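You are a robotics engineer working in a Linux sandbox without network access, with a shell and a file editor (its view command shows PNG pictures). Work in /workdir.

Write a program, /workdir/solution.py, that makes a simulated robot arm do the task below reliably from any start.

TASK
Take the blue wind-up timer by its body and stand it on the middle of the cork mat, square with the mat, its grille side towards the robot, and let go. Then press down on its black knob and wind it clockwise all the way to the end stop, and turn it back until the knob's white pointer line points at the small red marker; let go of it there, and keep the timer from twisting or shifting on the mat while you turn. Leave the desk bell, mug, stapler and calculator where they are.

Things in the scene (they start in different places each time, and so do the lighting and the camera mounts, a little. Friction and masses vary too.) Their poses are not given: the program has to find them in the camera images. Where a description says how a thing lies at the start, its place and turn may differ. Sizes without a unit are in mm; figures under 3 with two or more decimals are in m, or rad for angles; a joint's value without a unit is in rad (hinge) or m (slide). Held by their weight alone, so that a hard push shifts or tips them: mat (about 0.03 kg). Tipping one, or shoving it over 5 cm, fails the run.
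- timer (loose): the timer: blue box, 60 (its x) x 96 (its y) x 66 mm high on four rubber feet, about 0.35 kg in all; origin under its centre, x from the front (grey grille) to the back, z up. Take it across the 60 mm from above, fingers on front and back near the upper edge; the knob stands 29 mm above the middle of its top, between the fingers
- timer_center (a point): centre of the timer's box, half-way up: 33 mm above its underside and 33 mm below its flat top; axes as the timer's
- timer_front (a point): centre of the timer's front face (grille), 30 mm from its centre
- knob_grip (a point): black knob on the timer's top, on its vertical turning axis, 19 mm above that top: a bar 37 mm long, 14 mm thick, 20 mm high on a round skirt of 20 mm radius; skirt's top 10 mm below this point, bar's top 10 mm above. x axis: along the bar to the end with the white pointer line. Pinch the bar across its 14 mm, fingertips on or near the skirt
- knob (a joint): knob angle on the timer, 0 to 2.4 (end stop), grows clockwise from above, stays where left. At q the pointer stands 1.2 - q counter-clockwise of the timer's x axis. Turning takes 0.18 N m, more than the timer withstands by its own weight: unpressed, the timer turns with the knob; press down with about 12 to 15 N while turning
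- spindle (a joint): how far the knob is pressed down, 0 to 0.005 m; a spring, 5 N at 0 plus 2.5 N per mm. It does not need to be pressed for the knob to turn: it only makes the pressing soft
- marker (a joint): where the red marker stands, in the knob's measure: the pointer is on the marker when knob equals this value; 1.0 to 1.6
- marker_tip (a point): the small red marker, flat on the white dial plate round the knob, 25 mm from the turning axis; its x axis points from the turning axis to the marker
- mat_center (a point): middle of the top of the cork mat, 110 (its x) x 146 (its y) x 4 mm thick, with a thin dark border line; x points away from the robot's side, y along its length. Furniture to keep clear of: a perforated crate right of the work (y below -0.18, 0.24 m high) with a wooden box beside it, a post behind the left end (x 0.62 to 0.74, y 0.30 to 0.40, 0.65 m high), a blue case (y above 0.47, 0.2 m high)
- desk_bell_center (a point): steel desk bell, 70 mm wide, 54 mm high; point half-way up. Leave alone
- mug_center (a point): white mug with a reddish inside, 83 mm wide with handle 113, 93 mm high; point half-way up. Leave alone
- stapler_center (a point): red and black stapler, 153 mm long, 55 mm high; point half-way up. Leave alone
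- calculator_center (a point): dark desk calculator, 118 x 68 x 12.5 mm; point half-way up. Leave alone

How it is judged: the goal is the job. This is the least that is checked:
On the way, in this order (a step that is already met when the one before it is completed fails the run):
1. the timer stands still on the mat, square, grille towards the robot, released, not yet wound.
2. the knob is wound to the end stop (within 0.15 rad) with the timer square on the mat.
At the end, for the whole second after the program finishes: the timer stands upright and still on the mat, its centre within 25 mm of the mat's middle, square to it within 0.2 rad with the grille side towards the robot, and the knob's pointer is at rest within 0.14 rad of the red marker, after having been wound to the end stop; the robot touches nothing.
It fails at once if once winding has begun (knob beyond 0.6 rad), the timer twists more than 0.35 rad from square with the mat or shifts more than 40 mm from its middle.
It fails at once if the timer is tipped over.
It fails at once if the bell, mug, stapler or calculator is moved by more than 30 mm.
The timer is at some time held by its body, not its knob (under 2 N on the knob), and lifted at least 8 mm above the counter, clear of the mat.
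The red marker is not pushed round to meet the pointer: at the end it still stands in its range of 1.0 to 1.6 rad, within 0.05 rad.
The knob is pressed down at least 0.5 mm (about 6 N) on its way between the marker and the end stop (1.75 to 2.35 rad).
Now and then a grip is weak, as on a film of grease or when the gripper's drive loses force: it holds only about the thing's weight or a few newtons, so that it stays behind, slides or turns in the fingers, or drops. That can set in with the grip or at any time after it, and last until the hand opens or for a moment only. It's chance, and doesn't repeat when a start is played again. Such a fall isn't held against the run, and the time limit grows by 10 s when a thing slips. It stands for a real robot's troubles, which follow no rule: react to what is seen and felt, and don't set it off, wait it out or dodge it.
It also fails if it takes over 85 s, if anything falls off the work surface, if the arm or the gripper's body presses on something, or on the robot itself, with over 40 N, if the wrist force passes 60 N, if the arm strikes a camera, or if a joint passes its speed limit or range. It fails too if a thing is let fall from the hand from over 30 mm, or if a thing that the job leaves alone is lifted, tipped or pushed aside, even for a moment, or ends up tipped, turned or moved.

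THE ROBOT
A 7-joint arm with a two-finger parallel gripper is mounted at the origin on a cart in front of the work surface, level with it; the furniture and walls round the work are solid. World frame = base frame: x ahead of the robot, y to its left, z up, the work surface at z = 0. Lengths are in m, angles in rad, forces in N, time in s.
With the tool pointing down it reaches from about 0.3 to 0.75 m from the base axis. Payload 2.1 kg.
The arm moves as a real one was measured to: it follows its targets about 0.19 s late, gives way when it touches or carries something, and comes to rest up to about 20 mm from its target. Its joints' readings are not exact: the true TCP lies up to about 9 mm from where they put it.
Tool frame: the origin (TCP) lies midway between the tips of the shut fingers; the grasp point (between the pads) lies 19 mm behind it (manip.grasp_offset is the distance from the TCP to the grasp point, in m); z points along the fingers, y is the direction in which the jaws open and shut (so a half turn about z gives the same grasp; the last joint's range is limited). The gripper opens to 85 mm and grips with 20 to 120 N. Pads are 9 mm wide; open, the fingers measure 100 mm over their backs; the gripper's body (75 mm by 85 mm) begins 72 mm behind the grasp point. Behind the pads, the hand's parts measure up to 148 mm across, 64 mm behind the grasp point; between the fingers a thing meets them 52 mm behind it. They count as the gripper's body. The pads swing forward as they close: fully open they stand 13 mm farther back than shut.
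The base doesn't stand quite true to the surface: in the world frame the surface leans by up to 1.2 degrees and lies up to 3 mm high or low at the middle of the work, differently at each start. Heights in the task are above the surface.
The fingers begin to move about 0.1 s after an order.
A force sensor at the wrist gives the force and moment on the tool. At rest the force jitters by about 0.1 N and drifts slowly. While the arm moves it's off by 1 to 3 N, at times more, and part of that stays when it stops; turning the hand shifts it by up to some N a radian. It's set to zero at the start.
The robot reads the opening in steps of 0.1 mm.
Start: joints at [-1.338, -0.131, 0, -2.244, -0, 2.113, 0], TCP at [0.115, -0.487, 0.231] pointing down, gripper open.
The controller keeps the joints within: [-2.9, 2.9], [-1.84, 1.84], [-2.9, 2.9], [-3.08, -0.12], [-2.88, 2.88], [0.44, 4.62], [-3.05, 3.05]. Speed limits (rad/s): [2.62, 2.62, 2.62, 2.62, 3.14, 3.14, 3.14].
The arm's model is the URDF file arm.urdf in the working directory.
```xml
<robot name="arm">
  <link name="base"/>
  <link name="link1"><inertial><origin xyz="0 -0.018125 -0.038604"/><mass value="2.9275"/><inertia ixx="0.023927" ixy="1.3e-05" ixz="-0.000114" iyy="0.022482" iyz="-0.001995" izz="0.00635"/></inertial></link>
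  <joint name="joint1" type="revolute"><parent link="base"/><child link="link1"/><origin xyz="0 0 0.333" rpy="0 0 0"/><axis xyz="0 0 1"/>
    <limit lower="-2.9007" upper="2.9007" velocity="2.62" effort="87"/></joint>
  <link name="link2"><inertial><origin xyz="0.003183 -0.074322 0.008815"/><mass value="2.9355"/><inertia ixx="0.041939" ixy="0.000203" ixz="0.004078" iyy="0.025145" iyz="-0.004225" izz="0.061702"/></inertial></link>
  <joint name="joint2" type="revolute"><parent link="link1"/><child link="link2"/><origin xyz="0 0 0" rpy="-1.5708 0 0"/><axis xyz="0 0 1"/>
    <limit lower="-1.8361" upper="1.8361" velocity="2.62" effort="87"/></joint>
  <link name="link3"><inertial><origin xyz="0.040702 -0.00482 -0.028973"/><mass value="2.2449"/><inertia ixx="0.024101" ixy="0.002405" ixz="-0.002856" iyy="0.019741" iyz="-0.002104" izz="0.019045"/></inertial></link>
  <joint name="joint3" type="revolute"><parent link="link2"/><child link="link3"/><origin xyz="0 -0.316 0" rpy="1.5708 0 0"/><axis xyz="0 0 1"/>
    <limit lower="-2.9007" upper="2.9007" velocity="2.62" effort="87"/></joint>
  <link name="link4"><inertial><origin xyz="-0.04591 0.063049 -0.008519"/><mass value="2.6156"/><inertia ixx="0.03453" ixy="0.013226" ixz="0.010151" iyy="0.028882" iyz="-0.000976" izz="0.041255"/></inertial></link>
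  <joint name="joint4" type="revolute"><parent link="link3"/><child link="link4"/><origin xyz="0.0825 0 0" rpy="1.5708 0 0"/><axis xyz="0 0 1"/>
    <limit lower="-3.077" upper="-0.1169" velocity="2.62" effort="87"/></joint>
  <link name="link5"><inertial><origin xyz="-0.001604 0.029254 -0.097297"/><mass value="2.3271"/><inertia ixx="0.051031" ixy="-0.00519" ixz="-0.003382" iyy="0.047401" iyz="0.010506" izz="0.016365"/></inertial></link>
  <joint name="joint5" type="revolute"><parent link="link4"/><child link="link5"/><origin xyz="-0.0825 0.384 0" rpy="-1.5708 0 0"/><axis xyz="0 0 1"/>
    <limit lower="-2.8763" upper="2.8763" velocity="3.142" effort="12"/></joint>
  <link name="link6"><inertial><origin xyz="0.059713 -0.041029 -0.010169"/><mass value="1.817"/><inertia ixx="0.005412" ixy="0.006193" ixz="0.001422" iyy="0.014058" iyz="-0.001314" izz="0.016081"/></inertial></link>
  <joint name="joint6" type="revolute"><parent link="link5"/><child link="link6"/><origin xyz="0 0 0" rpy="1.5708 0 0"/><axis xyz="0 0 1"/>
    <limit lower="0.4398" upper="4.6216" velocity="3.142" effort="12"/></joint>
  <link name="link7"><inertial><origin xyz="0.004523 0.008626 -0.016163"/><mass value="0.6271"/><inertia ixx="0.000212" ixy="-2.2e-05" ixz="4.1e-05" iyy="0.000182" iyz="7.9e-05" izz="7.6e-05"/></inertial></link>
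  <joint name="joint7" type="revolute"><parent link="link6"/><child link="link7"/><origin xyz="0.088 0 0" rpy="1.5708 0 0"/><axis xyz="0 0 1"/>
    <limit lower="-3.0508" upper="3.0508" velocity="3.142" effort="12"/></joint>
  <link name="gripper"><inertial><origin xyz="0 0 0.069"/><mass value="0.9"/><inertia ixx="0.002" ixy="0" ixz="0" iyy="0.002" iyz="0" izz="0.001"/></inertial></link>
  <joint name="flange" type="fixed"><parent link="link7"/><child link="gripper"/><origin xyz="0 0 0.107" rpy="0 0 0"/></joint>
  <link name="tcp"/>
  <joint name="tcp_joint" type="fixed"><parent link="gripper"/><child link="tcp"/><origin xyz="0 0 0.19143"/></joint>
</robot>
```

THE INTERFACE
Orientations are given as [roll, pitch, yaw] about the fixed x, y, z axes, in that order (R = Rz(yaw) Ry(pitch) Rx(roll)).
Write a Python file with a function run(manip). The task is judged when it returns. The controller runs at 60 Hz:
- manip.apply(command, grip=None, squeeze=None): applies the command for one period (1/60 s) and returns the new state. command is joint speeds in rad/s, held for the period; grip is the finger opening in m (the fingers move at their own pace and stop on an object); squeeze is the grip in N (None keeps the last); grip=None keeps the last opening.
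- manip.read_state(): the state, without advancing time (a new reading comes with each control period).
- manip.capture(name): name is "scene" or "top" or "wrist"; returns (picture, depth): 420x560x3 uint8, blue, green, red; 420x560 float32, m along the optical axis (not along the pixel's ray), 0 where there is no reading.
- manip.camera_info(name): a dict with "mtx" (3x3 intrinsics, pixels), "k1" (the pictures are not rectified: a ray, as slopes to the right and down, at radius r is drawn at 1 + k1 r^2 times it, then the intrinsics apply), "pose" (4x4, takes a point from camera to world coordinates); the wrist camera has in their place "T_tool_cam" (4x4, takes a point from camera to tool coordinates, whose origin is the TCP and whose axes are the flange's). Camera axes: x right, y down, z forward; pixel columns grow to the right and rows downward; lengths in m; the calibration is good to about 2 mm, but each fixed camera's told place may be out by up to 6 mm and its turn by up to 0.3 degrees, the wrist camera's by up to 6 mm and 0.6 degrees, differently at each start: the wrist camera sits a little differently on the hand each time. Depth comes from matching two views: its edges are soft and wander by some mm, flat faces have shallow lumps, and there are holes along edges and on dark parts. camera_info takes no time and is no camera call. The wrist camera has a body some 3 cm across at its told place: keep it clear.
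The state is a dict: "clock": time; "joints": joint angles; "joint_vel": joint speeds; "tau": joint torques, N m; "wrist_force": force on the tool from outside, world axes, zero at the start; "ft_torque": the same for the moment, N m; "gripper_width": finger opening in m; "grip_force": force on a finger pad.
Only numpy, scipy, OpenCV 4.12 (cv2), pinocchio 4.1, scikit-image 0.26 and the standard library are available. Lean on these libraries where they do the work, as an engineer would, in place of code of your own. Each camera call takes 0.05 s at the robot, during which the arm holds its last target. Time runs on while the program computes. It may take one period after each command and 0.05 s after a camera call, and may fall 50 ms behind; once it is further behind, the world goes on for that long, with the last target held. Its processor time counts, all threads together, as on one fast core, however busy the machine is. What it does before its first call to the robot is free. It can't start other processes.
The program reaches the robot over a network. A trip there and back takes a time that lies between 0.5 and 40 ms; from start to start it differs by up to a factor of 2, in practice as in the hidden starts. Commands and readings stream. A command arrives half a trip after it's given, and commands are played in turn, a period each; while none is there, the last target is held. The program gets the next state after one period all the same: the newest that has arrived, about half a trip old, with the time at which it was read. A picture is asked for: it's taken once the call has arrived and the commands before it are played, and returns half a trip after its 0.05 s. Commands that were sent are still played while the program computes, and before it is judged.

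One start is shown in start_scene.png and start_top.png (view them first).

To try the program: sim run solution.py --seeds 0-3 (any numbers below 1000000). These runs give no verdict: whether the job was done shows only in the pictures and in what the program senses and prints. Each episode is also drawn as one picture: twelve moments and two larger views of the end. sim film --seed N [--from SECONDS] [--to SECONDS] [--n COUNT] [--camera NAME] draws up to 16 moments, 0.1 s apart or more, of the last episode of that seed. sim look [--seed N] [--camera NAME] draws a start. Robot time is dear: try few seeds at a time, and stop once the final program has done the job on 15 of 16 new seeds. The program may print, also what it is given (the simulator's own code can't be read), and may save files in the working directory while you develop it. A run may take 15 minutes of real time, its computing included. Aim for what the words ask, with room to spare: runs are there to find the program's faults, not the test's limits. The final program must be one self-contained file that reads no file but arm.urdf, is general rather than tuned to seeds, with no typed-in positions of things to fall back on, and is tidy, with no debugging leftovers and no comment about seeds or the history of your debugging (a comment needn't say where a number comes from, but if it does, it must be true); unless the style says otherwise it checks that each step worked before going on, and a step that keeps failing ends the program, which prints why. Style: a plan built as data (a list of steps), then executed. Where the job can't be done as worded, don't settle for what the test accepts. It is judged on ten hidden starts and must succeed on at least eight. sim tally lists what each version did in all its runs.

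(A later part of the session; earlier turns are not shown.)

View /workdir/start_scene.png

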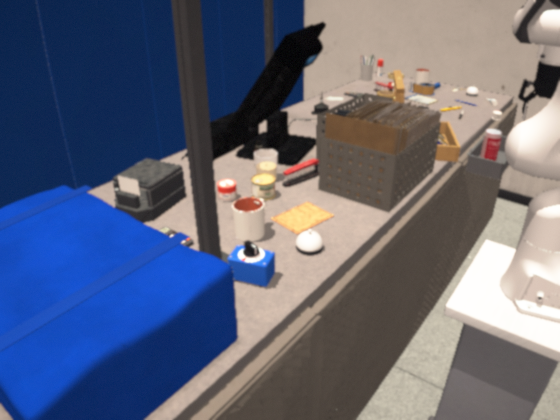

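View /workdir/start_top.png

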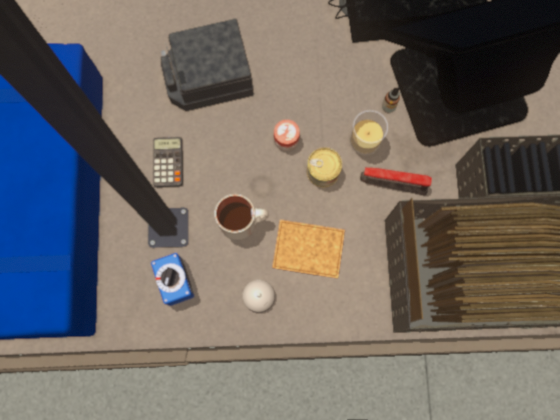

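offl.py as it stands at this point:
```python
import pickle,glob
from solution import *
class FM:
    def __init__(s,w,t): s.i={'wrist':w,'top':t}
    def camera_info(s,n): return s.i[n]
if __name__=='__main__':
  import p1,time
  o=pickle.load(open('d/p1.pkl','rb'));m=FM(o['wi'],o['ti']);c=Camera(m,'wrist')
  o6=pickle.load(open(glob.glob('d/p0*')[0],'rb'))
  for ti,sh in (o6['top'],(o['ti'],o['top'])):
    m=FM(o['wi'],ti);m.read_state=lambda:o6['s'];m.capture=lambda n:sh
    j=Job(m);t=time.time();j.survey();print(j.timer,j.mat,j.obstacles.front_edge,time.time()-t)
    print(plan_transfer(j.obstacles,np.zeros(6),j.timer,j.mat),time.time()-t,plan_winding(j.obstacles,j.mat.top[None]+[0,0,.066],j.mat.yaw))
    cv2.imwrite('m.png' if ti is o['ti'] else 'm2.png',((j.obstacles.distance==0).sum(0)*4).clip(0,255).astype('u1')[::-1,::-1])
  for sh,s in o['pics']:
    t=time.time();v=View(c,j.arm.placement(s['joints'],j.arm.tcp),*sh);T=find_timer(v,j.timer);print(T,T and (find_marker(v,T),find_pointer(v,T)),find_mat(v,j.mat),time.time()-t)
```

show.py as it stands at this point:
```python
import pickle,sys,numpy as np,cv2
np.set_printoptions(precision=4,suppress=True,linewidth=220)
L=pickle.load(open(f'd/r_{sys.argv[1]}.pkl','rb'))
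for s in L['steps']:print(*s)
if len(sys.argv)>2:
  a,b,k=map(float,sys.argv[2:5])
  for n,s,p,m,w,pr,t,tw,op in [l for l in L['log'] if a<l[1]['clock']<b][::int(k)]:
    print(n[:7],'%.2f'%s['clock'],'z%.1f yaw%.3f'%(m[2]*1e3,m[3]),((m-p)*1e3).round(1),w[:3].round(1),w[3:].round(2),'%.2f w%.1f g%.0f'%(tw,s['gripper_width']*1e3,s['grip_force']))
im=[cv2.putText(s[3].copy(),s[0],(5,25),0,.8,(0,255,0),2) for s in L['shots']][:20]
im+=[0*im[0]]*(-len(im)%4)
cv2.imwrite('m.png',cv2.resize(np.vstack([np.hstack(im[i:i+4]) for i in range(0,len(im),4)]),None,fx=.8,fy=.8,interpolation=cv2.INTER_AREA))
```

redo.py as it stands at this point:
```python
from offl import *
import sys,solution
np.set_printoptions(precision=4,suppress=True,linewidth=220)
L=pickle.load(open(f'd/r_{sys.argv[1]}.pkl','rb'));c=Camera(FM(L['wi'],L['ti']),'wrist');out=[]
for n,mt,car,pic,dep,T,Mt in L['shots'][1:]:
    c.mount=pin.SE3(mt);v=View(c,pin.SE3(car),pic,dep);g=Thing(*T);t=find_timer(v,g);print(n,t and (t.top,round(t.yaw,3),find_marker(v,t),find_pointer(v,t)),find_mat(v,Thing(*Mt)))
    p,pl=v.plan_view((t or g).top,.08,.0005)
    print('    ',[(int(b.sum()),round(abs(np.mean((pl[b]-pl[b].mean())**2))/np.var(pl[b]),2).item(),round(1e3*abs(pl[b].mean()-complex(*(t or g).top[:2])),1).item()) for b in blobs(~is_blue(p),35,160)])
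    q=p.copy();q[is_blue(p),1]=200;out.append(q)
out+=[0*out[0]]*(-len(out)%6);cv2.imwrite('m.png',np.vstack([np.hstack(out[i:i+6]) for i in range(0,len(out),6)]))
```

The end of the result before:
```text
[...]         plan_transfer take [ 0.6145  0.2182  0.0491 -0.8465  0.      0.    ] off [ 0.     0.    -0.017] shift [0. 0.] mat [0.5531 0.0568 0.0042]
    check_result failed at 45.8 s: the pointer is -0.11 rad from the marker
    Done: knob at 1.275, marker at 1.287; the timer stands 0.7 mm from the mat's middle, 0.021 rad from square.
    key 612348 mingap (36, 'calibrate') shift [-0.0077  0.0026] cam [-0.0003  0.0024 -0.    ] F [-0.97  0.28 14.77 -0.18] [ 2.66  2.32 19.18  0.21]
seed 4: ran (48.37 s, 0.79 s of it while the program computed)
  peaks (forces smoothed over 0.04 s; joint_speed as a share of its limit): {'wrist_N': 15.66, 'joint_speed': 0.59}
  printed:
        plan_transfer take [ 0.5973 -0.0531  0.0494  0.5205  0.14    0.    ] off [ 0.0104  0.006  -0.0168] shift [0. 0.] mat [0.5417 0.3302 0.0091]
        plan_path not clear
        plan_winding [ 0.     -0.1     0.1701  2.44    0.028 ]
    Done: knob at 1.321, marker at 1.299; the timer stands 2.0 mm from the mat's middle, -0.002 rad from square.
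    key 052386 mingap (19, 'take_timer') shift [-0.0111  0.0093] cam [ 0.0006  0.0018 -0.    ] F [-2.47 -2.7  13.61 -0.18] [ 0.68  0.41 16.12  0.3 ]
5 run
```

```bash
cd /workdir; cat > maps.py <<'E'
from offl import *
import sys
np.set_printoptions(precision=3,suppress=True,linewidth=220)
def load(k):
    L=pickle.load(open(f'd/r_{k}.pkl','rb'));m=FM(L['wi'],L['ti']);m.read_state=lambda:L['log'][0][1];m.capture=lambda n:L['shots'][0][3:5]
    j=Job(m);j.survey();return L,j
if __name__=='__main__':
  out=[]
  for k in sys.argv[1:]:
    L,j=load(k);v=View(j.top_camera,j.arm.counter.inverse(),*L['shots'][0][3:5])
    a=cv2.applyColorMap(np.nan_to_num((v.points[...,2]+.02)/.08*255).clip(0,255).astype('u1'),cv2.COLORMAP_TURBO)
    b=cv2.applyColorMap(((j.obstacles.distance==0).sum(0)*10).clip(0,255).astype('u1')[::-1,::-1].copy(),cv2.COLORMAP_TURBO)
    out.append(np.vstack([a,cv2.resize(b[:,:400],(560,420))]))
  cv2.imwrite('m2.png',np.hstack(out))
E
python3 maps.py 912936 096314 052386; python3 show.py 096314; python3 show.py 612348 32 45 10; python3 - <<'E'
from maps import *
L,j=load('952398');Q=np.array([l[1]['joints'] for l in L['log']]);print(Q.min(0),Q.max(0));j.obstacles.shift=np.array([-.0064,.0109])
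for l in L['log'][::20]:
    g=j.obstacles.hand_gap(l[3],l[1]['gripper_width'])
    if g<.008:print(l[0],l[1]['clock'],l[3],g,l[1]['joints'],l[4][:3])
E
```

View /workdir/m2.png

```text
survey 0.0 [0.5388 0.3999 0.066  0.8936] [ 0.5386  0.0343  0.004  -0.0689] None None 0.085344
swing_in 2.7 [0.5388 0.3999 0.066  0.8936] [ 0.5386  0.0343  0.004  -0.0689] None None 0.085008
calibrate 8.0 [ 0.554   0.3895  0.0718 -2.2585] [ 0.5386  0.0343  0.004  -0.0689] None 1.316820898962029 0.085008
locate_mat 10.9 [ 0.554   0.3895  0.0718 -2.2585] [ 0.5449  0.019   0.0016 -0.0774] None 1.316820898962029 0.085008
take_timer 15.5 [ 0.5534  0.39    0.0658 -2.2593] [ 0.5449  0.019   0.0016 -0.0774] None 1.316820898962029 0.05712
lift_timer 16.3 [ 0.5509  0.3904  0.0878 -2.2519] [ 0.5449  0.019   0.0016 -0.0774] None 1.316820898962029 0.05712
carry_timer 22.6 [ 0.5611  0.0187  0.0876 -6.3599] [ 0.5449  0.019   0.0016 -0.0774] None 1.316820898962029 0.05712
set_down_timer 26.8 [ 0.5623  0.0191  0.0665 -6.3607] [ 0.5449  0.019   0.0016 -0.0774] None 1.316820898962029 0.076048
check_placing 29.9 [ 0.5625  0.0182  0.0667 -0.0836] [ 0.5449  0.0185  0.0013 -0.0772] 0.2562353174780039 1.317641829162462 0.076048
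pinch_knob 34.2 [ 0.5626  0.0186  0.0666 -0.0837] [ 0.5449  0.0185  0.0013 -0.0772] 0.2562353174780039 1.317641829162462 0.010416
press_knob 35.0 [ 0.5626  0.0186  0.0666 -0.0837] [ 0.5449  0.0185  0.0013 -0.0772] 0.2562353174780039 1.317641829162462 0.010416
wind_to_stop 41.6 [ 0.5625  0.0186  0.0659 -0.0893] [ 0.5449  0.0185  0.0013 -0.0772] 0.2562353174780039 1.317641829162462 0.010416
turn_to_marker 44.0 [ 0.5626  0.0188  0.0659 -0.0864] [ 0.5449  0.0185  0.0013 -0.0772] 0.2562353174780039 1.317641829162462 0.010416
let_go 46.2 [ 0.5626  0.0188  0.0659 -0.0864] [ 0.5449  0.0185  0.0013 -0.0772] None 1.317641829162462 0.026992
check_result 47.2 [ 0.5636  0.0161  0.0663 -0.08  ] [ 0.5459  0.0164  0.0009 -0.0728] 1.333001868567392 1.317641829162462 0.026992
survey 0.0 [0.607  0.2208 0.066  0.7785] [ 0.5494  0.0587  0.004  -0.2381] None None 0.085344
swing_in 2.6 [0.607  0.2208 0.066  0.7785] [ 0.5494  0.0587  0.004  -0.2381] None None 0.085008
calibrate 7.6 [0.6147 0.2182 0.0661 0.7243] [ 0.5494  0.0587  0.004  -0.2381] None 1.2880391702946132 0.085008
locate_mat 8.9 [0.6147 0.2182 0.0661 0.7243] [ 0.553   0.0552  0.0037 -0.2546] None 1.2880391702946132 0.085008
take_timer 12.8 [0.6143 0.2184 0.067  0.7254] [ 0.553   0.0552  0.0037 -0.2546] None 1.2880391702946132 0.059024
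take_timer 18.2 [0.6142 0.2185 0.0669 0.7254] [ 0.5531  0.0568  0.0042 -0.2548] None 1.2810807692939095 0.057007999999999996
lift_timer 19.2 [0.6138 0.2188 0.0887 0.7276] [ 0.5531  0.0568  0.0042 -0.2548] None 1.2810807692939095 0.057007999999999996
carry_timer 20.8 [ 0.5516  0.057   0.0909 -0.2571] [ 0.5531  0.0568  0.0042 -0.2548] None 1.2810807692939095 0.057007999999999996
set_down_timer 25.5 [ 0.5535  0.0567  0.069  -0.2549] [ 0.5531  0.0568  0.0042 -0.2548] None 1.2810807692939095 0.076048
check_placing 26.6 [ 0.5543  0.0557  0.0687 -0.2571] [ 0.5532  0.0551  0.0031 -0.2568] 0.37979000742519387 1.2865161146328175 0.076048
pinch_knob 32.4 [ 0.5542  0.0563  0.0691 -0.2564] [ 0.5532  0.0551  0.0031 -0.2568] 0.37979000742519387 1.2865161146328175 0.010976
press_knob 33.2 [ 0.5542  0.0563  0.0691 -0.2564] [ 0.5532  0.0551  0.0031 -0.2568] 0.37979000742519387 1.2865161146328175 0.010976
wind_to_stop 40.1 [ 0.554   0.0565  0.0685 -0.3011] [ 0.5532  0.0551  0.0031 -0.2568] 0.37979000742519387 1.2865161146328175 0.010976
turn_to_marker 42.6 [ 0.5544  0.0568  0.0683 -0.3002] [ 0.5532  0.0551  0.0031 -0.2568] 0.37979000742519387 1.2865161146328175 0.010976
let_go 44.8 [ 0.5544  0.0568  0.0683 -0.3002] [ 0.5532  0.0551  0.0031 -0.2568] None 1.2865161146328175 0.026992
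check_result 45.8 [ 0.5554  0.0551  0.0688 -0.2508] [ 0.5543  0.055   0.0032 -0.2737] 1.1799925146011445 1.2865161146328175 0.026992
pinch_knob 51.3 [ 0.5553  0.0552  0.0691 -0.2509] [ 0.5544  0.0552  0.0033 -0.2742] 1.1722068618834343 1.2865161146328175 0.010416
press_knob 52.1 [ 0.5553  0.0552  0.0691 -0.2509] [ 0.5544  0.0552  0.0033 -0.2742] 1.1722068618834343 1.2865161146328175 0.010416
wind_to_stop 52.1 [ 0.5553  0.0552  0.0691 -0.2509] [ 0.5544  0.0552  0.0033 -0.2742] 1.1722068618834343 1.2865161146328175 0.010416
turn_to_marker 52.7 [ 0.5544  0.0551  0.0685 -0.2495] [ 0.5544  0.0552  0.0033 -0.2742] 1.1722068618834343 1.2865161146328175 0.010416
let_go 54.9 [ 0.5544  0.0551  0.0685 -0.2495] [ 0.5544  0.0552  0.0033 -0.2742] None 1.2865161146328175 0.026992
check_result 55.9 [ 0.555   0.0543  0.0688 -0.2619] [ 0.5543  0.0544  0.0032 -0.2831] 1.2754720957599914 1.2865161146328175 0.026992
pinch_k 32.01 z87.0 yaw0.563 [ 0.7  0.8  0.1 -0.3 -2.8  0.3] [ 0.7  0.2 -1.3] [ 0.12 -0.16 -0.01] -0.01 w13.8 g18
pinch_k 32.17 z87.2 yaw0.563 [ 1.   0.7  0.3 -0.4 -3.3  0. ] [ 0.3  0.1 -1.2] [ 0.14 -0.07  0.02] 0.02 w11.0 g68
pinch_k 32.34 z87.2 yaw0.563 [ 1.   0.7  0.4 -0.4 -3.3  0. ] [ 0.1  0.3 -1.4] [ 0.13 -0.06  0.02] 0.02 w11.0 g68
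press_k 32.51 z87.2 yaw0.563 [ 0.9  0.7  0.3 -0.4 -3.2  0.1] [ 0.1  0.3 -1.2] [ 0.13 -0.07  0.01] 0.01 w11.0 g68
press_k 32.67 z86.6 yaw0.563 [ 0.6  0.7 -0.3 -0.4 -2.2  0.6] [0.6 0.2 4.7] [ 0.14 -0.2   0.01] 0.01 w11.0 g69
press_k 32.84 z85.2 yaw0.563 [-0.1  0.6 -1.7 -0.3  0.2  1.7] [3.  0.7 8.2] [ 0.23 -1.    0.02] 0.02 w11.0 g69
press_k 33.01 z83.2 yaw0.564 [ 0.   0.7 -3.7 -0.1  0.2  1.6] [ 1.6  0.4 11.9] [ 0.22 -0.55  0.01] 0.01 w11.0 g70
press_k 33.17 z81.9 yaw0.564 [ 0.2  0.7 -5.   0.1  1.1  1.9] [ 0.5  0.7 16.1] [ 0.2  -0.25  0.01] 0.01 w11.0 g70
wind_to 33.34 z81.9 yaw0.561 [ 0.2  0.6 -5.  51.7  1.1  1.8] [ 0.1  0.8 15.9] [ 0.26 -0.14  0.03] 0.03 w11.0 g70
wind_to 33.51 z82.0 yaw0.446 [ 0.3  0.6 -4.9 87.7  1.7 -0.1] [-0.4  0.7 15.6] [ 0.35 -0.02  0.19] 0.19 w11.0 g72
wind_to 33.67 z82.1 yaw0.312 [ 0.3  0.7 -4.8 22.5  1.8 -1.4] [ 0.1  1.4 15.2] [ 0.37 -0.01  0.19] 0.19 w11.0 g72
wind_to 33.84 z82.2 yaw0.299 [ 0.3  0.7 -4.7  9.7  1.8 -1.5] [ 0.   1.1 14.8] [ 0.36 -0.03  0.2 ] 0.20 w11.0 g72
wind_to 34.07 z82.2 yaw0.298 [ 0.3  0.6 -4.7  8.9  1.8 -1.5] [-0.1  1.2 14.9] [ 0.42 -0.03  0.19] 0.19 w11.0 g72
wind_to 34.23 z82.2 yaw0.296 [ 0.2  0.6 -4.7  6.8  1.9 -1.2] [ 0.2  1.2 15.1] [ 0.42 -0.1   0.19] 0.19 w11.0 g72
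wind_to 34.40 z82.1 yaw0.294 [ 0.2  0.6 -4.8  4.   2.   0. ] [ 0.6  1.5 15.3] [ 0.43 -0.23  0.19] 0.19 w11.0 g72
wind_to 34.57 z81.4 yaw0.291 [-0.2  0.6 -5.5  3.3  3.1  1.3] [ 2.5  1.6 16.8] [ 0.46 -0.77  0.19] 0.19 w11.0 g72
wind_to 34.73 z81.4 yaw0.274 [-0.   0.6 -5.5 44.9  2.5  1.6] [ 1.6  1.5 17.5] [ 0.49 -0.52  0.19] 0.19 w11.0 g72
wind_to 34.90 z81.4 yaw0.161 [-0.   0.5 -5.5 84.6  2.7  1.5] [ 1.4  1.7 17.8] [ 0.51 -0.5   0.2 ] 0.20 w11.0 g72
wind_to 35.07 z81.4 yaw-0.012 [-0.   0.5 -5.4 82.1  2.8  0.9] [ 1.1  2.2 17.5] [ 0.53 -0.51  0.2 ] 0.20 w11.0 g72
wind_to 35.23 z81.5 yaw-0.179 [-0.   0.6 -5.4 54.7  2.7 -0.4] [ 1.   1.1 17.4] [ 0.51 -0.51  0.2 ] 0.20 w11.0 g72
wind_to 35.40 z81.5 yaw-0.270 [-0.   0.6 -5.4  3.5  2.4 -1.3] [ 1.7  1.6 18.1] [ 0.51 -0.51  0.19] 0.19 w11.0 g72
wind_to 35.57 z81.5 yaw-0.276 [-0.   0.6 -5.4 -2.8  2.4 -1.3] [ 1.1  1.5 18.2] [ 0.5  -0.52  0.18] 0.18 w11.0 g72
wind_to 35.79 z81.4 yaw-0.275 [-0.   0.6 -5.5 -1.7  2.7 -0.5] [ 1.4  1.2 18.6] [ 0.43 -0.5   0.19] 0.19 w11.0 g72
wind_to 35.96 z81.4 yaw-0.284 [-0.   0.5 -5.5 37.   2.9  0.1] [ 1.1  1.6 18.9] [ 0.47 -0.45  0.19] 0.19 w11.0 g72
wind_to 36.12 z81.4 yaw-0.381 [ 0.   0.5 -5.5 83.1  2.9 -0.1] [ 1.3  2.1 18.7] [ 0.5  -0.46  0.2 ] 0.20 w11.0 g72
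wind_to 36.29 z81.5 yaw-0.548 [ 0.   0.5 -5.4 84.4  2.  -1.6] [ 1.2  2.  18.2] [ 0.55 -0.47  0.2 ] 0.20 w11.0 g72
wind_to 36.46 z81.5 yaw-0.716 [ 0.1  0.6 -5.3 66.1  0.8 -2.6] [ 0.9  1.1 16.4] [ 0.52 -0.5   0.19] 0.19 w11.0 g72
wind_to 36.62 z81.5 yaw-0.825 [ 0.   0.6 -5.4 12.8  0.2 -3. ] [ 0.7  1.7 18.5] [ 0.51 -0.47  0.19] 0.19 w11.0 g73
wind_to 36.79 z81.5 yaw-0.840 [ 0.   0.6 -5.4 -0.9  0.2 -3. ] [ 1.1  1.5 18.2] [ 0.5  -0.47  0.19] 0.19 w11.0 g72
wind_to 37.02 z81.4 yaw-0.841 [ 0.   0.6 -5.4 -1.2  1.7 -2. ] [ 1.2  1.3 18.4] [ 0.41 -0.44  0.18] 0.18 w11.0 g72
wind_to 37.18 z81.4 yaw-0.843 [ 0.   0.5 -5.5 27.1  2.5 -1.4] [ 1.4  1.6 18.3] [ 0.46 -0.45  0.18] 0.18 w11.0 g72
wind_to 37.35 z81.4 yaw-0.922 [ 0.   0.5 -5.4 79.6  2.5 -1.5] [ 1.6  2.  18.8] [ 0.49 -0.45  0.2 ] 0.20 w11.0 g72
wind_to 37.52 z81.5 yaw-1.087 [ 0.   0.5 -5.4 85.2  1.5 -2.2] [ 2.1  1.5 18.7] [ 0.54 -0.45  0.2 ] 0.20 w11.0 g72
wind_to 37.68 z81.5 yaw-1.258 [ 0.   0.6 -5.4 72.8 -0.7 -2.6] [ 1.6  1.3 17.3] [ 0.54 -0.45  0.2 ] 0.20 w11.0 g72
wind_to 37.85 z81.5 yaw-1.382 [ 0.   0.6 -5.4 18.  -1.5 -2.6] [ 1.1  1.6 17.1] [ 0.53 -0.39  0.19] 0.19 w11.0 g72
wind_to 38.02 z81.5 yaw-1.404 [ 0.   0.6 -5.4 -1.1 -1.5 -2.6] [ 0.6  1.9 18.3] [ 0.53 -0.37  0.18] 0.18 w11.0 g72
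wind_to 38.18 z81.4 yaw-1.404 [-0.   0.6 -5.5 -1.6 -0.3 -2.6] [ 0.6  1.4 18.9] [ 0.41 -0.37  0.19] 0.19 w11.0 g73
wind_to 38.41 z81.4 yaw-1.410 [ 0.   0.6 -5.4  7.8  1.4 -2.5] [ 0.8  1.6 18.3] [ 0.47 -0.42  0.19] 0.19 w11.0 g72
wind_to 38.58 z81.4 yaw-1.424 [ 0.   0.6 -5.4  8.7  1.  -2.6] [ 1.2  1.  18.5] [ 0.45 -0.42  0.19] 0.19 w11.0 g72
wind_to 38.74 z81.4 yaw-1.439 [-0.   0.6 -5.5  8.8  0.6 -2.6] [ 1.3  1.4 18.1] [ 0.46 -0.43  0.19] 0.19 w11.0 g72
wind_to 38.91 z81.4 yaw-1.454 [-0.   0.6 -5.5  8.6  0.6 -2.6] [ 0.8  1.3 18.2] [ 0.49 -0.44  0.19] 0.19 w11.0 g72
wind_to 39.08 z81.4 yaw-1.469 [-0.   0.6 -5.5  8.4  0.5 -2.6] [ 1.   1.5 18.5] [ 0.5  -0.43  0.19] 0.19 w11.0 g72
wind_to 39.24 z81.4 yaw-1.484 [ 0.   0.6 -5.4  8.2  0.4 -2.6] [ 1.3  1.5 18.3] [ 0.49 -0.43  0.19] 0.19 w11.0 g72
wind_to 39.41 z81.4 yaw-1.500 [-0.   0.6 -5.5  8.1  0.3 -2.7] [ 1.3  2.  18.1] [ 0.51 -0.44  0.2 ] 0.20 w11.0 g72
wind_to 39.58 z81.4 yaw-1.515 [-0.   0.6 -5.5  7.9  0.3 -2.7] [ 1.   1.7 18.2] [ 0.48 -0.44  0.19] 0.19 w11.0 g72
wind_to 39.74 z81.4 yaw-1.530 [-0.   0.6 -5.5  6.3  0.2 -2.7] [ 0.8  1.4 18.3] [ 0.49 -0.44  0.19] 0.19 w11.0 g72
wind_to 39.91 z81.4 yaw-1.532 [-0.   0.6 -5.5 -9.1 -1.6 -2.5] [ 0.7  1.4 17.9] [ 0.48 -0.44  0.15] 0.15 w11.0 g72
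wind_to 40.08 z81.4 yaw-1.531 [-0.   0.6 -5.5 -8.5 -1.5 -2.5] [ 0.7  1.5 18. ] [ 0.5  -0.42  0.13] 0.13 w11.0 g72
turn_to 40.30 z81.4 yaw-1.527 [ -0.    0.6  -5.5 -16.6  -0.9  -2.6] [ 0.7  1.7 17.9] [ 0.56 -0.43  0.09] 0.09 w11.0 g71
turn_to 40.47 z81.4 yaw-1.484 [ -0.    0.6  -5.5 -75.    0.6  -2.7] [ 1.2  1.4 17.5] [ 0.5  -0.46 -0.14] -0.14 w11.0 g68
turn_to 40.63 z81.4 yaw-1.338 [  0.    0.6  -5.5 -97.1   2.2  -2.3] [ 0.2  1.3 16.7] [ 0.54 -0.49 -0.18] -0.18 w11.0 g67
turn_to 40.80 z81.4 yaw-1.165 [ -0.    0.6  -5.5 -92.8   2.6  -2. ] [ 1.2  1.8 17.8] [ 0.53 -0.48 -0.18] -0.18 w11.0 g68
turn_to 40.97 z81.3 yaw-1.016 [ -0.    0.6  -5.5 -45.3   3.1  -1.4] [ 1.6  1.7 17.4] [ 0.54 -0.47 -0.18] -0.18 w11.0 g68
turn_to 41.13 z81.3 yaw-0.969 [ -0.    0.6  -5.5 -10.5   3.2  -1.3] [ 0.8  1.7 17.4] [ 0.51 -0.47 -0.17] -0.17 w11.0 g67
turn_to 41.30 z81.3 yaw-0.968 [-0.   0.5 -5.6 -9.5  3.2 -1.3] [ 1.1  1.7 17.6] [ 0.58 -0.47 -0.17] -0.17 w11.0 g68
turn_to 41.52 z81.3 yaw-0.963 [ -0.    0.5  -5.6 -12.6   1.4  -2.3] [ 1.   1.8 18.5] [ 0.59 -0.47 -0.17] -0.17 w11.0 g68
turn_to 41.69 z81.3 yaw-0.925 [ -0.    0.6  -5.6 -62.5   1.1  -2.5] [ 0.7  1.6 18.9] [ 0.58 -0.46 -0.18] -0.18 w11.0 g68
turn_to 41.86 z81.3 yaw-0.786 [ -0.    0.6  -5.5 -88.2   1.7  -2. ] [ 1.3  0.9 17.4] [ 0.51 -0.49 -0.18] -0.18 w11.0 g68
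turn_to 42.02 z81.4 yaw-0.615 [  0.    0.5  -5.5 -86.    3.   -0.4] [ 1.4  1.9 16.6] [ 0.52 -0.48 -0.18] -0.18 w11.0 g67
turn_to 42.19 z81.3 yaw-0.456 [ -0.    0.6  -5.6 -46.6   3.4   0.5] [ 1.2  1.8 17.5] [ 0.49 -0.45 -0.18] -0.18 w11.0 g68
turn_to 42.36 z81.3 yaw-0.389 [-0.   0.6 -5.6 -2.8  3.5  0.9] [ 1.1  1.9 17.6] [ 0.48 -0.45 -0.17] -0.17 w11.0 g68
turn_to 42.52 z81.3 yaw-0.388 [-0.   0.5 -5.6 -1.1  3.4  0.6] [ 1.3  2.1 17.7] [ 0.6  -0.46 -0.17] -0.17 w11.0 g68
let_go 42.75 z81.2 yaw-0.387 [-0.1  0.6 -5.7  4.5  2.6 -1.2] [ 1.   2.1 19.8] [ 0.55 -0.44 -0.16] -0.16 w11.0 g68
let_go 42.92 z81.3 yaw-0.390 [-0.   0.6 -5.6  1.7  2.7 -0.7] [ 1.3  2.  17.5] [ 0.58 -0.49 -0.13] -0.13 w11.0 g68
let_go 43.08 z81.3 yaw-0.392 [-0.   0.6 -5.6  0.4  2.5 -1.1] [ 1.1  1.7 17.9] [ 0.54 -0.48 -0.12] -0.12 w11.0 g68
let_go 43.25 z81.6 yaw-0.392 [ 0.1  0.6 -5.3 -0.2  2.  -1. ] [ 1.3  1.8 16.5] [ 0.53 -0.48 -0.12] -0.12 w11.0 g68
let_go 43.42 z83.7 yaw-0.392 [ 0.5  0.6 -3.2 -0.2  0.6 -0.2] [-0.9  1.2 12.3] [ 0.46  0.08 -0.11] -0.11 w11.0 g68
let_go 43.58 z85.9 yaw-0.392 [ 0.7  0.5 -1.  -0.1 -0.4  0.3] [-0.7  1.6  7.3] [ 0.46  0.18 -0.12] -0.12 w11.0 g67
let_go 43.75 z87.2 yaw-0.390 [ 1.  -0.   0.3  2.2 -1.5  0.2] [-0.3  0.9 -0.1] [ 0.31 -0.01 -0.03] -0.03 w11.0 g68
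let_go 43.92 z86.8 yaw-0.389 [ 0.7 -2.3 -0.1  2.5 -1.1 -1.4] [ 0.1  0.3 -0.3] [ 0.03 -0.05  0.  ] 0.00 w27.0 g0
let_go 44.08 z86.9 yaw-0.390 [ 0.7 -2.8 -3.5  1.7 -1.4 -1.7] [ 0.1 -0.  -0.4] [ 0.02 -0.04  0.  ] 0.00 w27.0 g0
let_go 44.25 z93.9 yaw-0.388 [  0.5  -1.3 -11.1   3.6  -2.3  -0.7] [-0.1  0.  -1.3] [ 0.04 -0.05  0.  ] 0.00 w27.0 g0
let_go 44.42 z112.4 yaw-0.388 [ -0.   -0.7 -10.9   3.6  -2.2  -0.7] [ 0.6  0.4 -0.5] [ 0.04 -0.05  0.  ] 0.00 w27.0 g0
let_go 44.58 z131.7 yaw-0.390 [-0.2 -1.  -7.7  2.3 -2.7 -0.6] [-0.3  0.5 -0.5] [ 0.03 -0.05 -0.  ] -0.00 w27.0 g0
let_go 44.75 z143.8 yaw-0.390 [-0.6 -1.  -1.2  1.5 -2.8 -0.4] [ 0.2 -0.3  0.4] [ 0.03 -0.05 -0.  ] -0.00 w27.0 g0
check_r 44.92 z144.7 yaw-0.391 [-1.7 -0.1 -0.4  1.3 -1.5 -0.5] [ 0.  -0.  -0.5] [ 0.03 -0.04  0.  ] 0.00 w27.0 g0
[-1.338 -0.625 -0.745 -2.639 -0.798  1.89  -2.58 ] [ 1.351  0.768  0.355 -1.354  1.147  3.157  0.445]
pinch_knob 26.225 [ 0.607  0.355  0.137  1.324 -0.599 -0.002] 0.006992248430848122 [ 0.388  0.416  0.044 -1.937  0.887  2.556 -1.603] [0.246 0.018 3.526]
pinch_knob 26.5583 [ 0.607  0.355  0.137  1.325 -0.6   -0.001] 0.004999999500811101 [ 0.4    0.416  0.03  -1.934  0.894  2.55  -1.607] [0.283 0.023 3.511]
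pinch_knob 26.9583 [ 0.606  0.356  0.133  1.325 -0.601  0.004] 0.006992248430848122 [ 0.407  0.423  0.023 -1.933  0.906  2.549 -1.618] [-0.057 -0.299  4.164]
pinch_knob 27.2917 [ 0.606  0.356  0.106  1.326 -0.6    0.005] 0.006992248430848122 [ 0.411  0.473  0.027 -1.926  0.953  2.577 -1.673] [0.302 0.494 3.467]
pinch_knob 27.625 [ 0.606  0.358  0.099  1.327 -0.601  0.002] 0.004999999500811101 [ 0.414  0.487  0.028 -1.922  0.968  2.588 -1.687] [0.1   0.178 3.814]
pinch_knob 27.9583 [ 0.606  0.358  0.099  1.327 -0.603  0.   ] 0.004999999500811101 [ 0.421  0.487  0.021 -1.922  0.976  2.588 -1.692] [-0.002 -0.143 -0.163]
pinch_knob 28.2917 [ 0.606  0.358  0.094  1.326 -0.601  0.   ] 0.004999999500811101 [ 0.425  0.495  0.017 -1.921  0.986  2.592 -1.703] [-0.235 -0.527  2.298]
pinch_knob 28.625 [ 0.606  0.358  0.094  1.327 -0.604 -0.001] 0.004999999500811101 [ 0.428  0.495  0.014 -1.921  0.994  2.592 -1.71 ] [-1.714 -1.316  3.7  ]
pinch_knob 28.9583 [ 0.606  0.358  0.094  1.329 -0.603 -0.004] 0.004999999500811101 [ 0.434  0.495  0.008 -1.921  0.995  2.592 -1.711] [-1.908 -1.226  3.518]
pinch_knob 29.2917 [ 0.606  0.358  0.095  1.331 -0.603 -0.003] 0.006992248430848122 [ 0.437  0.494  0.005 -1.921  0.995  2.59  -1.71 ] [-1.011 -0.098  2.844]
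pinch_knob 29.625 [ 0.606  0.358  0.095  1.328 -0.601 -0.002] 0.006992248430848122 [ 0.438  0.493  0.004 -1.921  0.993  2.59  -1.706] [-0.603  0.311  1.52 ]
press_knob 29.9583 [ 0.606  0.358  0.095  1.328 -0.601 -0.002] 0.006992248430848122 [ 0.439  0.493  0.003 -1.921  0.992  2.59  -1.705] [-0.415  0.366  2.201]
press_knob 30.625 [ 0.606  0.358  0.09   1.325 -0.595  0.003] 0.006992248430848122 [ 0.441  0.504  0.001 -1.917  0.99   2.59  -1.703] [-0.13   0.52  16.367]
press_knob 30.9583 [ 0.606  0.358  0.09   1.325 -0.595  0.003] 0.006992248430848122 [ 0.441  0.504  0.001 -1.916  0.99   2.59  -1.703] [-1.467 -0.13  16.154]
press_knob 31.2917 [ 0.606  0.358  0.09   1.325 -0.595  0.003] 0.006992248430848122 [ 0.441  0.504  0.001 -1.916  0.99   2.59  -1.703] [-1.813 -0.281 15.725]
wind_to_stop 31.625 [ 0.606  0.358  0.09   1.326 -0.595  0.002] 0.006992248430848122 [ 0.442  0.503  0.001 -1.917  0.99   2.59  -1.703] [-1.65  -0.061 15.068]
wind_to_stop 51.0667 [0.607 0.356 0.093 2.245 0.503 0.002] -0.01650775071978569 [ 0.704  0.674 -0.019 -1.547 -0.579  2.122 -1.223] [ 0.422 -1.751 14.255]
wind_to_stop 51.4 [0.607 0.356 0.093 2.214 0.501 0.002] -0.02200000022351742 [ 0.701  0.685 -0.014 -1.526 -0.57   2.099 -1.205] [ 0.26  -1.645 14.659]
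turn_to_marker 52.7917 [0.607 0.357 0.093 2.139 0.5   0.002] -0.032 [ 0.697  0.718 -0.004 -1.464 -0.55   2.037 -1.159] [ 0.672 -1.735 15.07 ]
turn_to_marker 53.125 [0.607 0.357 0.093 2.179 0.5   0.   ] -0.02700000011175871 [ 0.693  0.699 -0.001 -1.499 -0.567  2.071 -1.18 ] [ 0.891 -1.303 14.838]
turn_to_marker 53.4583 [ 0.607  0.357  0.093  2.339  0.499 -0.   ] -0.0030232503712177283 [ 0.674  0.64   0.009 -1.613 -0.624  2.192 -1.274] [ 0.651 -0.836 14.443]
```

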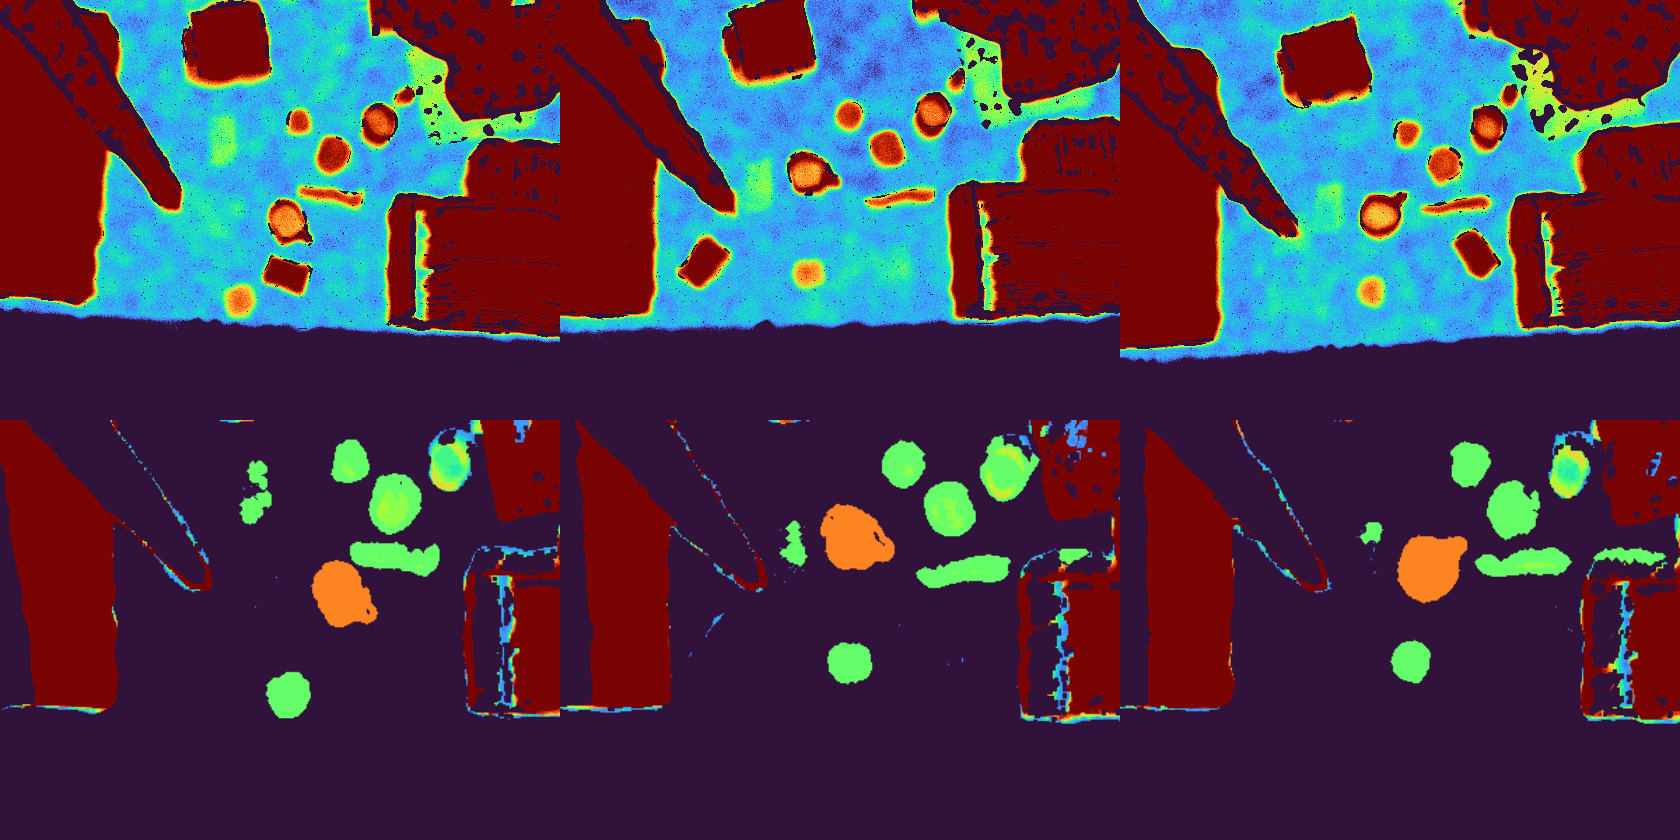

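```bash
cd /workdir; python3 show.py 612348 30.5 32.4 5 | tail -24;  python3 redo.py 612348 | grep -v '^ ' | sed 's/np.float64//g' | cut -c1-210
```

View /workdir/m.png

```text
check_result 55.9 [ 0.555   0.0543  0.0688 -0.2619] [ 0.5543  0.0544  0.0032 -0.2831] 1.2754720957599914 1.2865161146328175 0.026992
pinch_k 30.51 z92.7 yaw0.564 [-0.2 -0.1  1.6 -0.  -0.9 -0.5] [ 0.1 -0.4 -0.4] [-0.01 -0.    0.  ] 0.00 w27.0 g0
pinch_k 30.59 z91.6 yaw0.564 [-0.2 -0.1  1.4 -0.  -0.7 -0.4] [-0.  -0.4 -0.5] [-0.01  0.    0.  ] 0.00 w27.0 g0
pinch_k 30.68 z90.4 yaw0.564 [-0.2 -0.1  1.1 -0.  -0.4 -0.3] [-0.  -0.2 -0.1] [-0. -0.  0.] 0.00 w27.0 g0
pinch_k 30.76 z89.3 yaw0.564 [-0.2 -0.   1.   0.  -0.2 -0.2] [ 0.1 -0.1  0.1] [-0.01  0.    0.  ] 0.00 w27.0 g0
pinch_k 30.84 z88.3 yaw0.564 [-0.2 -0.   0.9  0.  -0.1 -0.1] [0.  0.2 0.1] [-0.   -0.01  0.  ] 0.00 w27.0 g0
pinch_k 30.93 z87.4 yaw0.564 [-0.2 -0.   0.9  0.  -0.1 -0.1] [ 0.1 -0.1  0.1] [-0. -0. -0.] -0.00 w27.0 g0
pinch_k 31.01 z86.5 yaw0.564 [-0.1 -0.   0.9  0.  -0.1 -0.1] [-0.1  0.1  0.2] [-0. -0.  0.] 0.00 w27.0 g0
pinch_k 31.09 z85.9 yaw0.564 [-0.   0.1  1.2 -0.  -0.3 -0. ] [-0.2 -0.1  1.7] [0.03 0.15 0.01] 0.01 w27.0 g2
pinch_k 31.18 z85.9 yaw0.564 [ 0.   0.   1.7  0.3 -0.4  0. ] [-1.1 -0.3  3.4] [-0.03  0.38  0.02] 0.02 w27.0 g2
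pinch_k 31.26 z85.9 yaw0.564 [ 0.   0.   1.5  0.4 -0.4  0.1] [-1.1 -0.2  3.2] [-0.    0.37  0.02] 0.02 w27.0 g2
pinch_k 31.34 z85.9 yaw0.564 [ 0.   0.   0.7  0.4 -0.4  0. ] [-1.1 -0.3  3.1] [-0.01  0.37  0.02] 0.02 w27.0 g2
pinch_k 31.43 z86.0 yaw0.564 [ 0.   0.  -0.   0.4 -0.5 -0. ] [-1.2 -0.3  2.6] [-0.02  0.37  0.02] 0.02 w27.0 g1
pinch_k 31.51 z86.0 yaw0.564 [ 0.1  0.  -0.7  0.4 -0.6 -0.1] [-1.  -0.2  1.5] [-0.03  0.35  0.01] 0.01 w27.0 g1
pinch_k 31.59 z86.0 yaw0.564 [ 0.1  0.  -0.9  0.4 -0.6 -0.2] [-0.9 -0.1  1.3] [-0.04  0.34  0.02] 0.02 w27.0 g1
pinch_k 31.68 z86.0 yaw0.564 [ 0.1  0.  -0.9  0.4 -0.5 -0.2] [-1.  -0.1  1.4] [-0.02  0.34  0.02] 0.02 w27.0 g1
pinch_k 31.76 z86.2 yaw0.564 [ 0.1  0.5 -0.7 -0.  -1.1  0.5] [-1.4  0.5  2.5] [0.29 0.47 0.02] 0.02 w22.3 g2
pinch_k 31.84 z87.0 yaw0.564 [ 0.7  0.8  0.1 -0.2 -2.8  0.3] [ 0.2 -0.7 -0.1] [-0.16 -0.08  0.  ] 0.00 w13.8 g18
pinch_k 31.93 z87.0 yaw0.563 [ 0.7  0.8  0.1 -0.3 -2.8  0.3] [ 0.6  0.1 -1.3] [ 0.1  -0.15 -0.01] -0.01 w13.8 g18
pinch_k 32.01 z87.0 yaw0.563 [ 0.7  0.8  0.1 -0.3 -2.8  0.3] [ 0.7  0.2 -1.3] [ 0.12 -0.16 -0.01] -0.01 w13.8 g18
pinch_k 32.09 z87.2 yaw0.563 [ 1.   0.8  0.4 -0.3 -3.3  0. ] [-0.1  0.1  0.3] [0.07 0.01 0.04] 0.04 w11.0 g68
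pinch_k 32.17 z87.2 yaw0.563 [ 1.   0.7  0.3 -0.4 -3.3  0. ] [ 0.3  0.1 -1.2] [ 0.14 -0.07  0.02] 0.02 w11.0 g68
pinch_k 32.26 z87.2 yaw0.563 [ 1.   0.7  0.4 -0.4 -3.3  0. ] [ 0.3  0.2 -1.2] [ 0.13 -0.07  0.01] 0.01 w11.0 g68
pinch_k 32.34 z87.2 yaw0.563 [ 1.   0.7  0.4 -0.4 -3.3  0. ] [ 0.1  0.3 -1.4] [ 0.13 -0.06  0.02] 0.02 w11.0 g68
calibrate (array([0.6147, 0.2182, 0.0663]), (0.725), (0.6422843857368175), (1.7233161147574274)) Thing(top=array([0.5536, 0.0568, 0.0045]), yaw=(-0.2541246901697587))
calibrate (array([0.6147, 0.2182, 0.0661]), (0.724), (0.636227623212192), (1.7218287015052887)) Thing(top=array([0.5537, 0.0583, 0.0044]), yaw=(-0.2543686357256103))
locate_mat (array([0.6153, 0.2174, 0.0655]), (0.726), None, (1.7211360110026512)) Thing(top=array([0.553 , 0.0552, 0.0037]), yaw=(-0.25462469866442206))
take_timer (array([0.6143, 0.2184, 0.067 ]), (0.725), (0.6578453725329387), (1.7178689528954805)) Thing(top=array([0.5527, 0.0576, 0.0049]), yaw=(-0.25307527154221354))
take_timer (array([0.6145, 0.2182, 0.0661]), (0.724), (0.6432206470836606), (1.7306545943283589)) Thing(top=array([0.5531, 0.0568, 0.0042]), yaw=(-0.2547581230350344))
take_timer (array([0.6142, 0.2185, 0.0669]), (0.725), (0.6560472841541244), (1.7218270707119203)) None
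lift_timer (array([0.6138, 0.2188, 0.0887]), (0.728), (0.6799306378718546), (1.7261254059273499)) None
set_down_timer (array([0.5524, 0.0565, 0.0905]), (-0.257), (-0.30411491444048605), (0.7462554813485841)) None
check_placing (array([0.5543, 0.0557, 0.0687]), (-0.257), (-0.3436224762919342), (0.5631036309156895)) Thing(top=array([0.5532, 0.0551, 0.0031]), yaw=(-0.2568263339375898))
pinch_knob (array([0.5542, 0.0563, 0.0691]), (-0.256), (-0.3499274340569663), (0.7302227961914514)) Thing(top=array([0.5525, 0.0558, 0.0035]), yaw=(-0.2556448225199759))
wind_to_stop (array([0.5546, 0.0571, 0.0685]), (-0.304), None, (0.3871825119819645)) Thing(top=array([0.5523, 0.0569, 0.0031]), yaw=(-0.28728171153151827))
wind_to_stop (array([0.5544, 0.0569, 0.0685]), (-0.303), None, None) Thing(top=array([0.5523, 0.057 , 0.0032]), yaw=(-0.29145555074994434))
wind_to_stop (array([0.5543, 0.0567, 0.0684]), (-0.303), None, None) Thing(top=array([0.5525, 0.0571, 0.0031]), yaw=(-0.291456616014381))
wind_to_stop (array([0.554 , 0.0566, 0.0685]), (-0.302), (-0.3463105097971021), None) Thing(top=array([0.553 , 0.0572, 0.0031]), yaw=(-0.2898467351354279))
wind_to_stop (array([0.554 , 0.0565, 0.0685]), (-0.301), (-0.34790091052232186), None) Thing(top=array([0.553 , 0.057 , 0.0031]), yaw=(-0.2908327705290299))
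turn_to_marker (array([0.5541, 0.0569, 0.0684]), (-0.3), None, (-0.8994615307349745)) Thing(top=array([0.5526, 0.0571, 0.003 ]), yaw=(-0.2907339672525877))
turn_to_marker (array([0.5544, 0.0568, 0.0683]), (-0.3), None, (-0.31652527163247857)) Thing(top=array([0.5523, 0.057 , 0.003 ]), yaw=(-0.29145674917243536))
check_result (array([0.5554, 0.0551, 0.0688]), (-0.251), (-0.3377560930383828), (-0.23081557429060615)) Thing(top=array([0.5543, 0.055 , 0.0032]), yaw=(-0.2736592430815996))
pinch_knob (array([0.5554, 0.0552, 0.0689]), (-0.252), (-0.335807836463504), (-0.2242749893540239)) Thing(top=array([0.5544, 0.0552, 0.0033]), yaw=(-0.2741672410595317))
pinch_knob (array([0.5553, 0.0552, 0.0691]), (-0.251), None, (-0.22571840558549203)) Thing(top=array([0.5536, 0.0558, 0.0037]), yaw=(-0.2715327089511703))
turn_to_marker (array([0.5544, 0.0551, 0.0685]), (-0.249), None, (-0.3411608281773418)) Thing(top=array([0.5525, 0.0556, 0.0032]), yaw=(-0.2713345697660685))
check_result (array([0.555 , 0.0543, 0.0688]), (-0.262), (-0.34672822107832796), (-0.33732415018300965)) Thing(top=array([0.5543, 0.0544, 0.0032]), yaw=(-0.2830960212462408))
```

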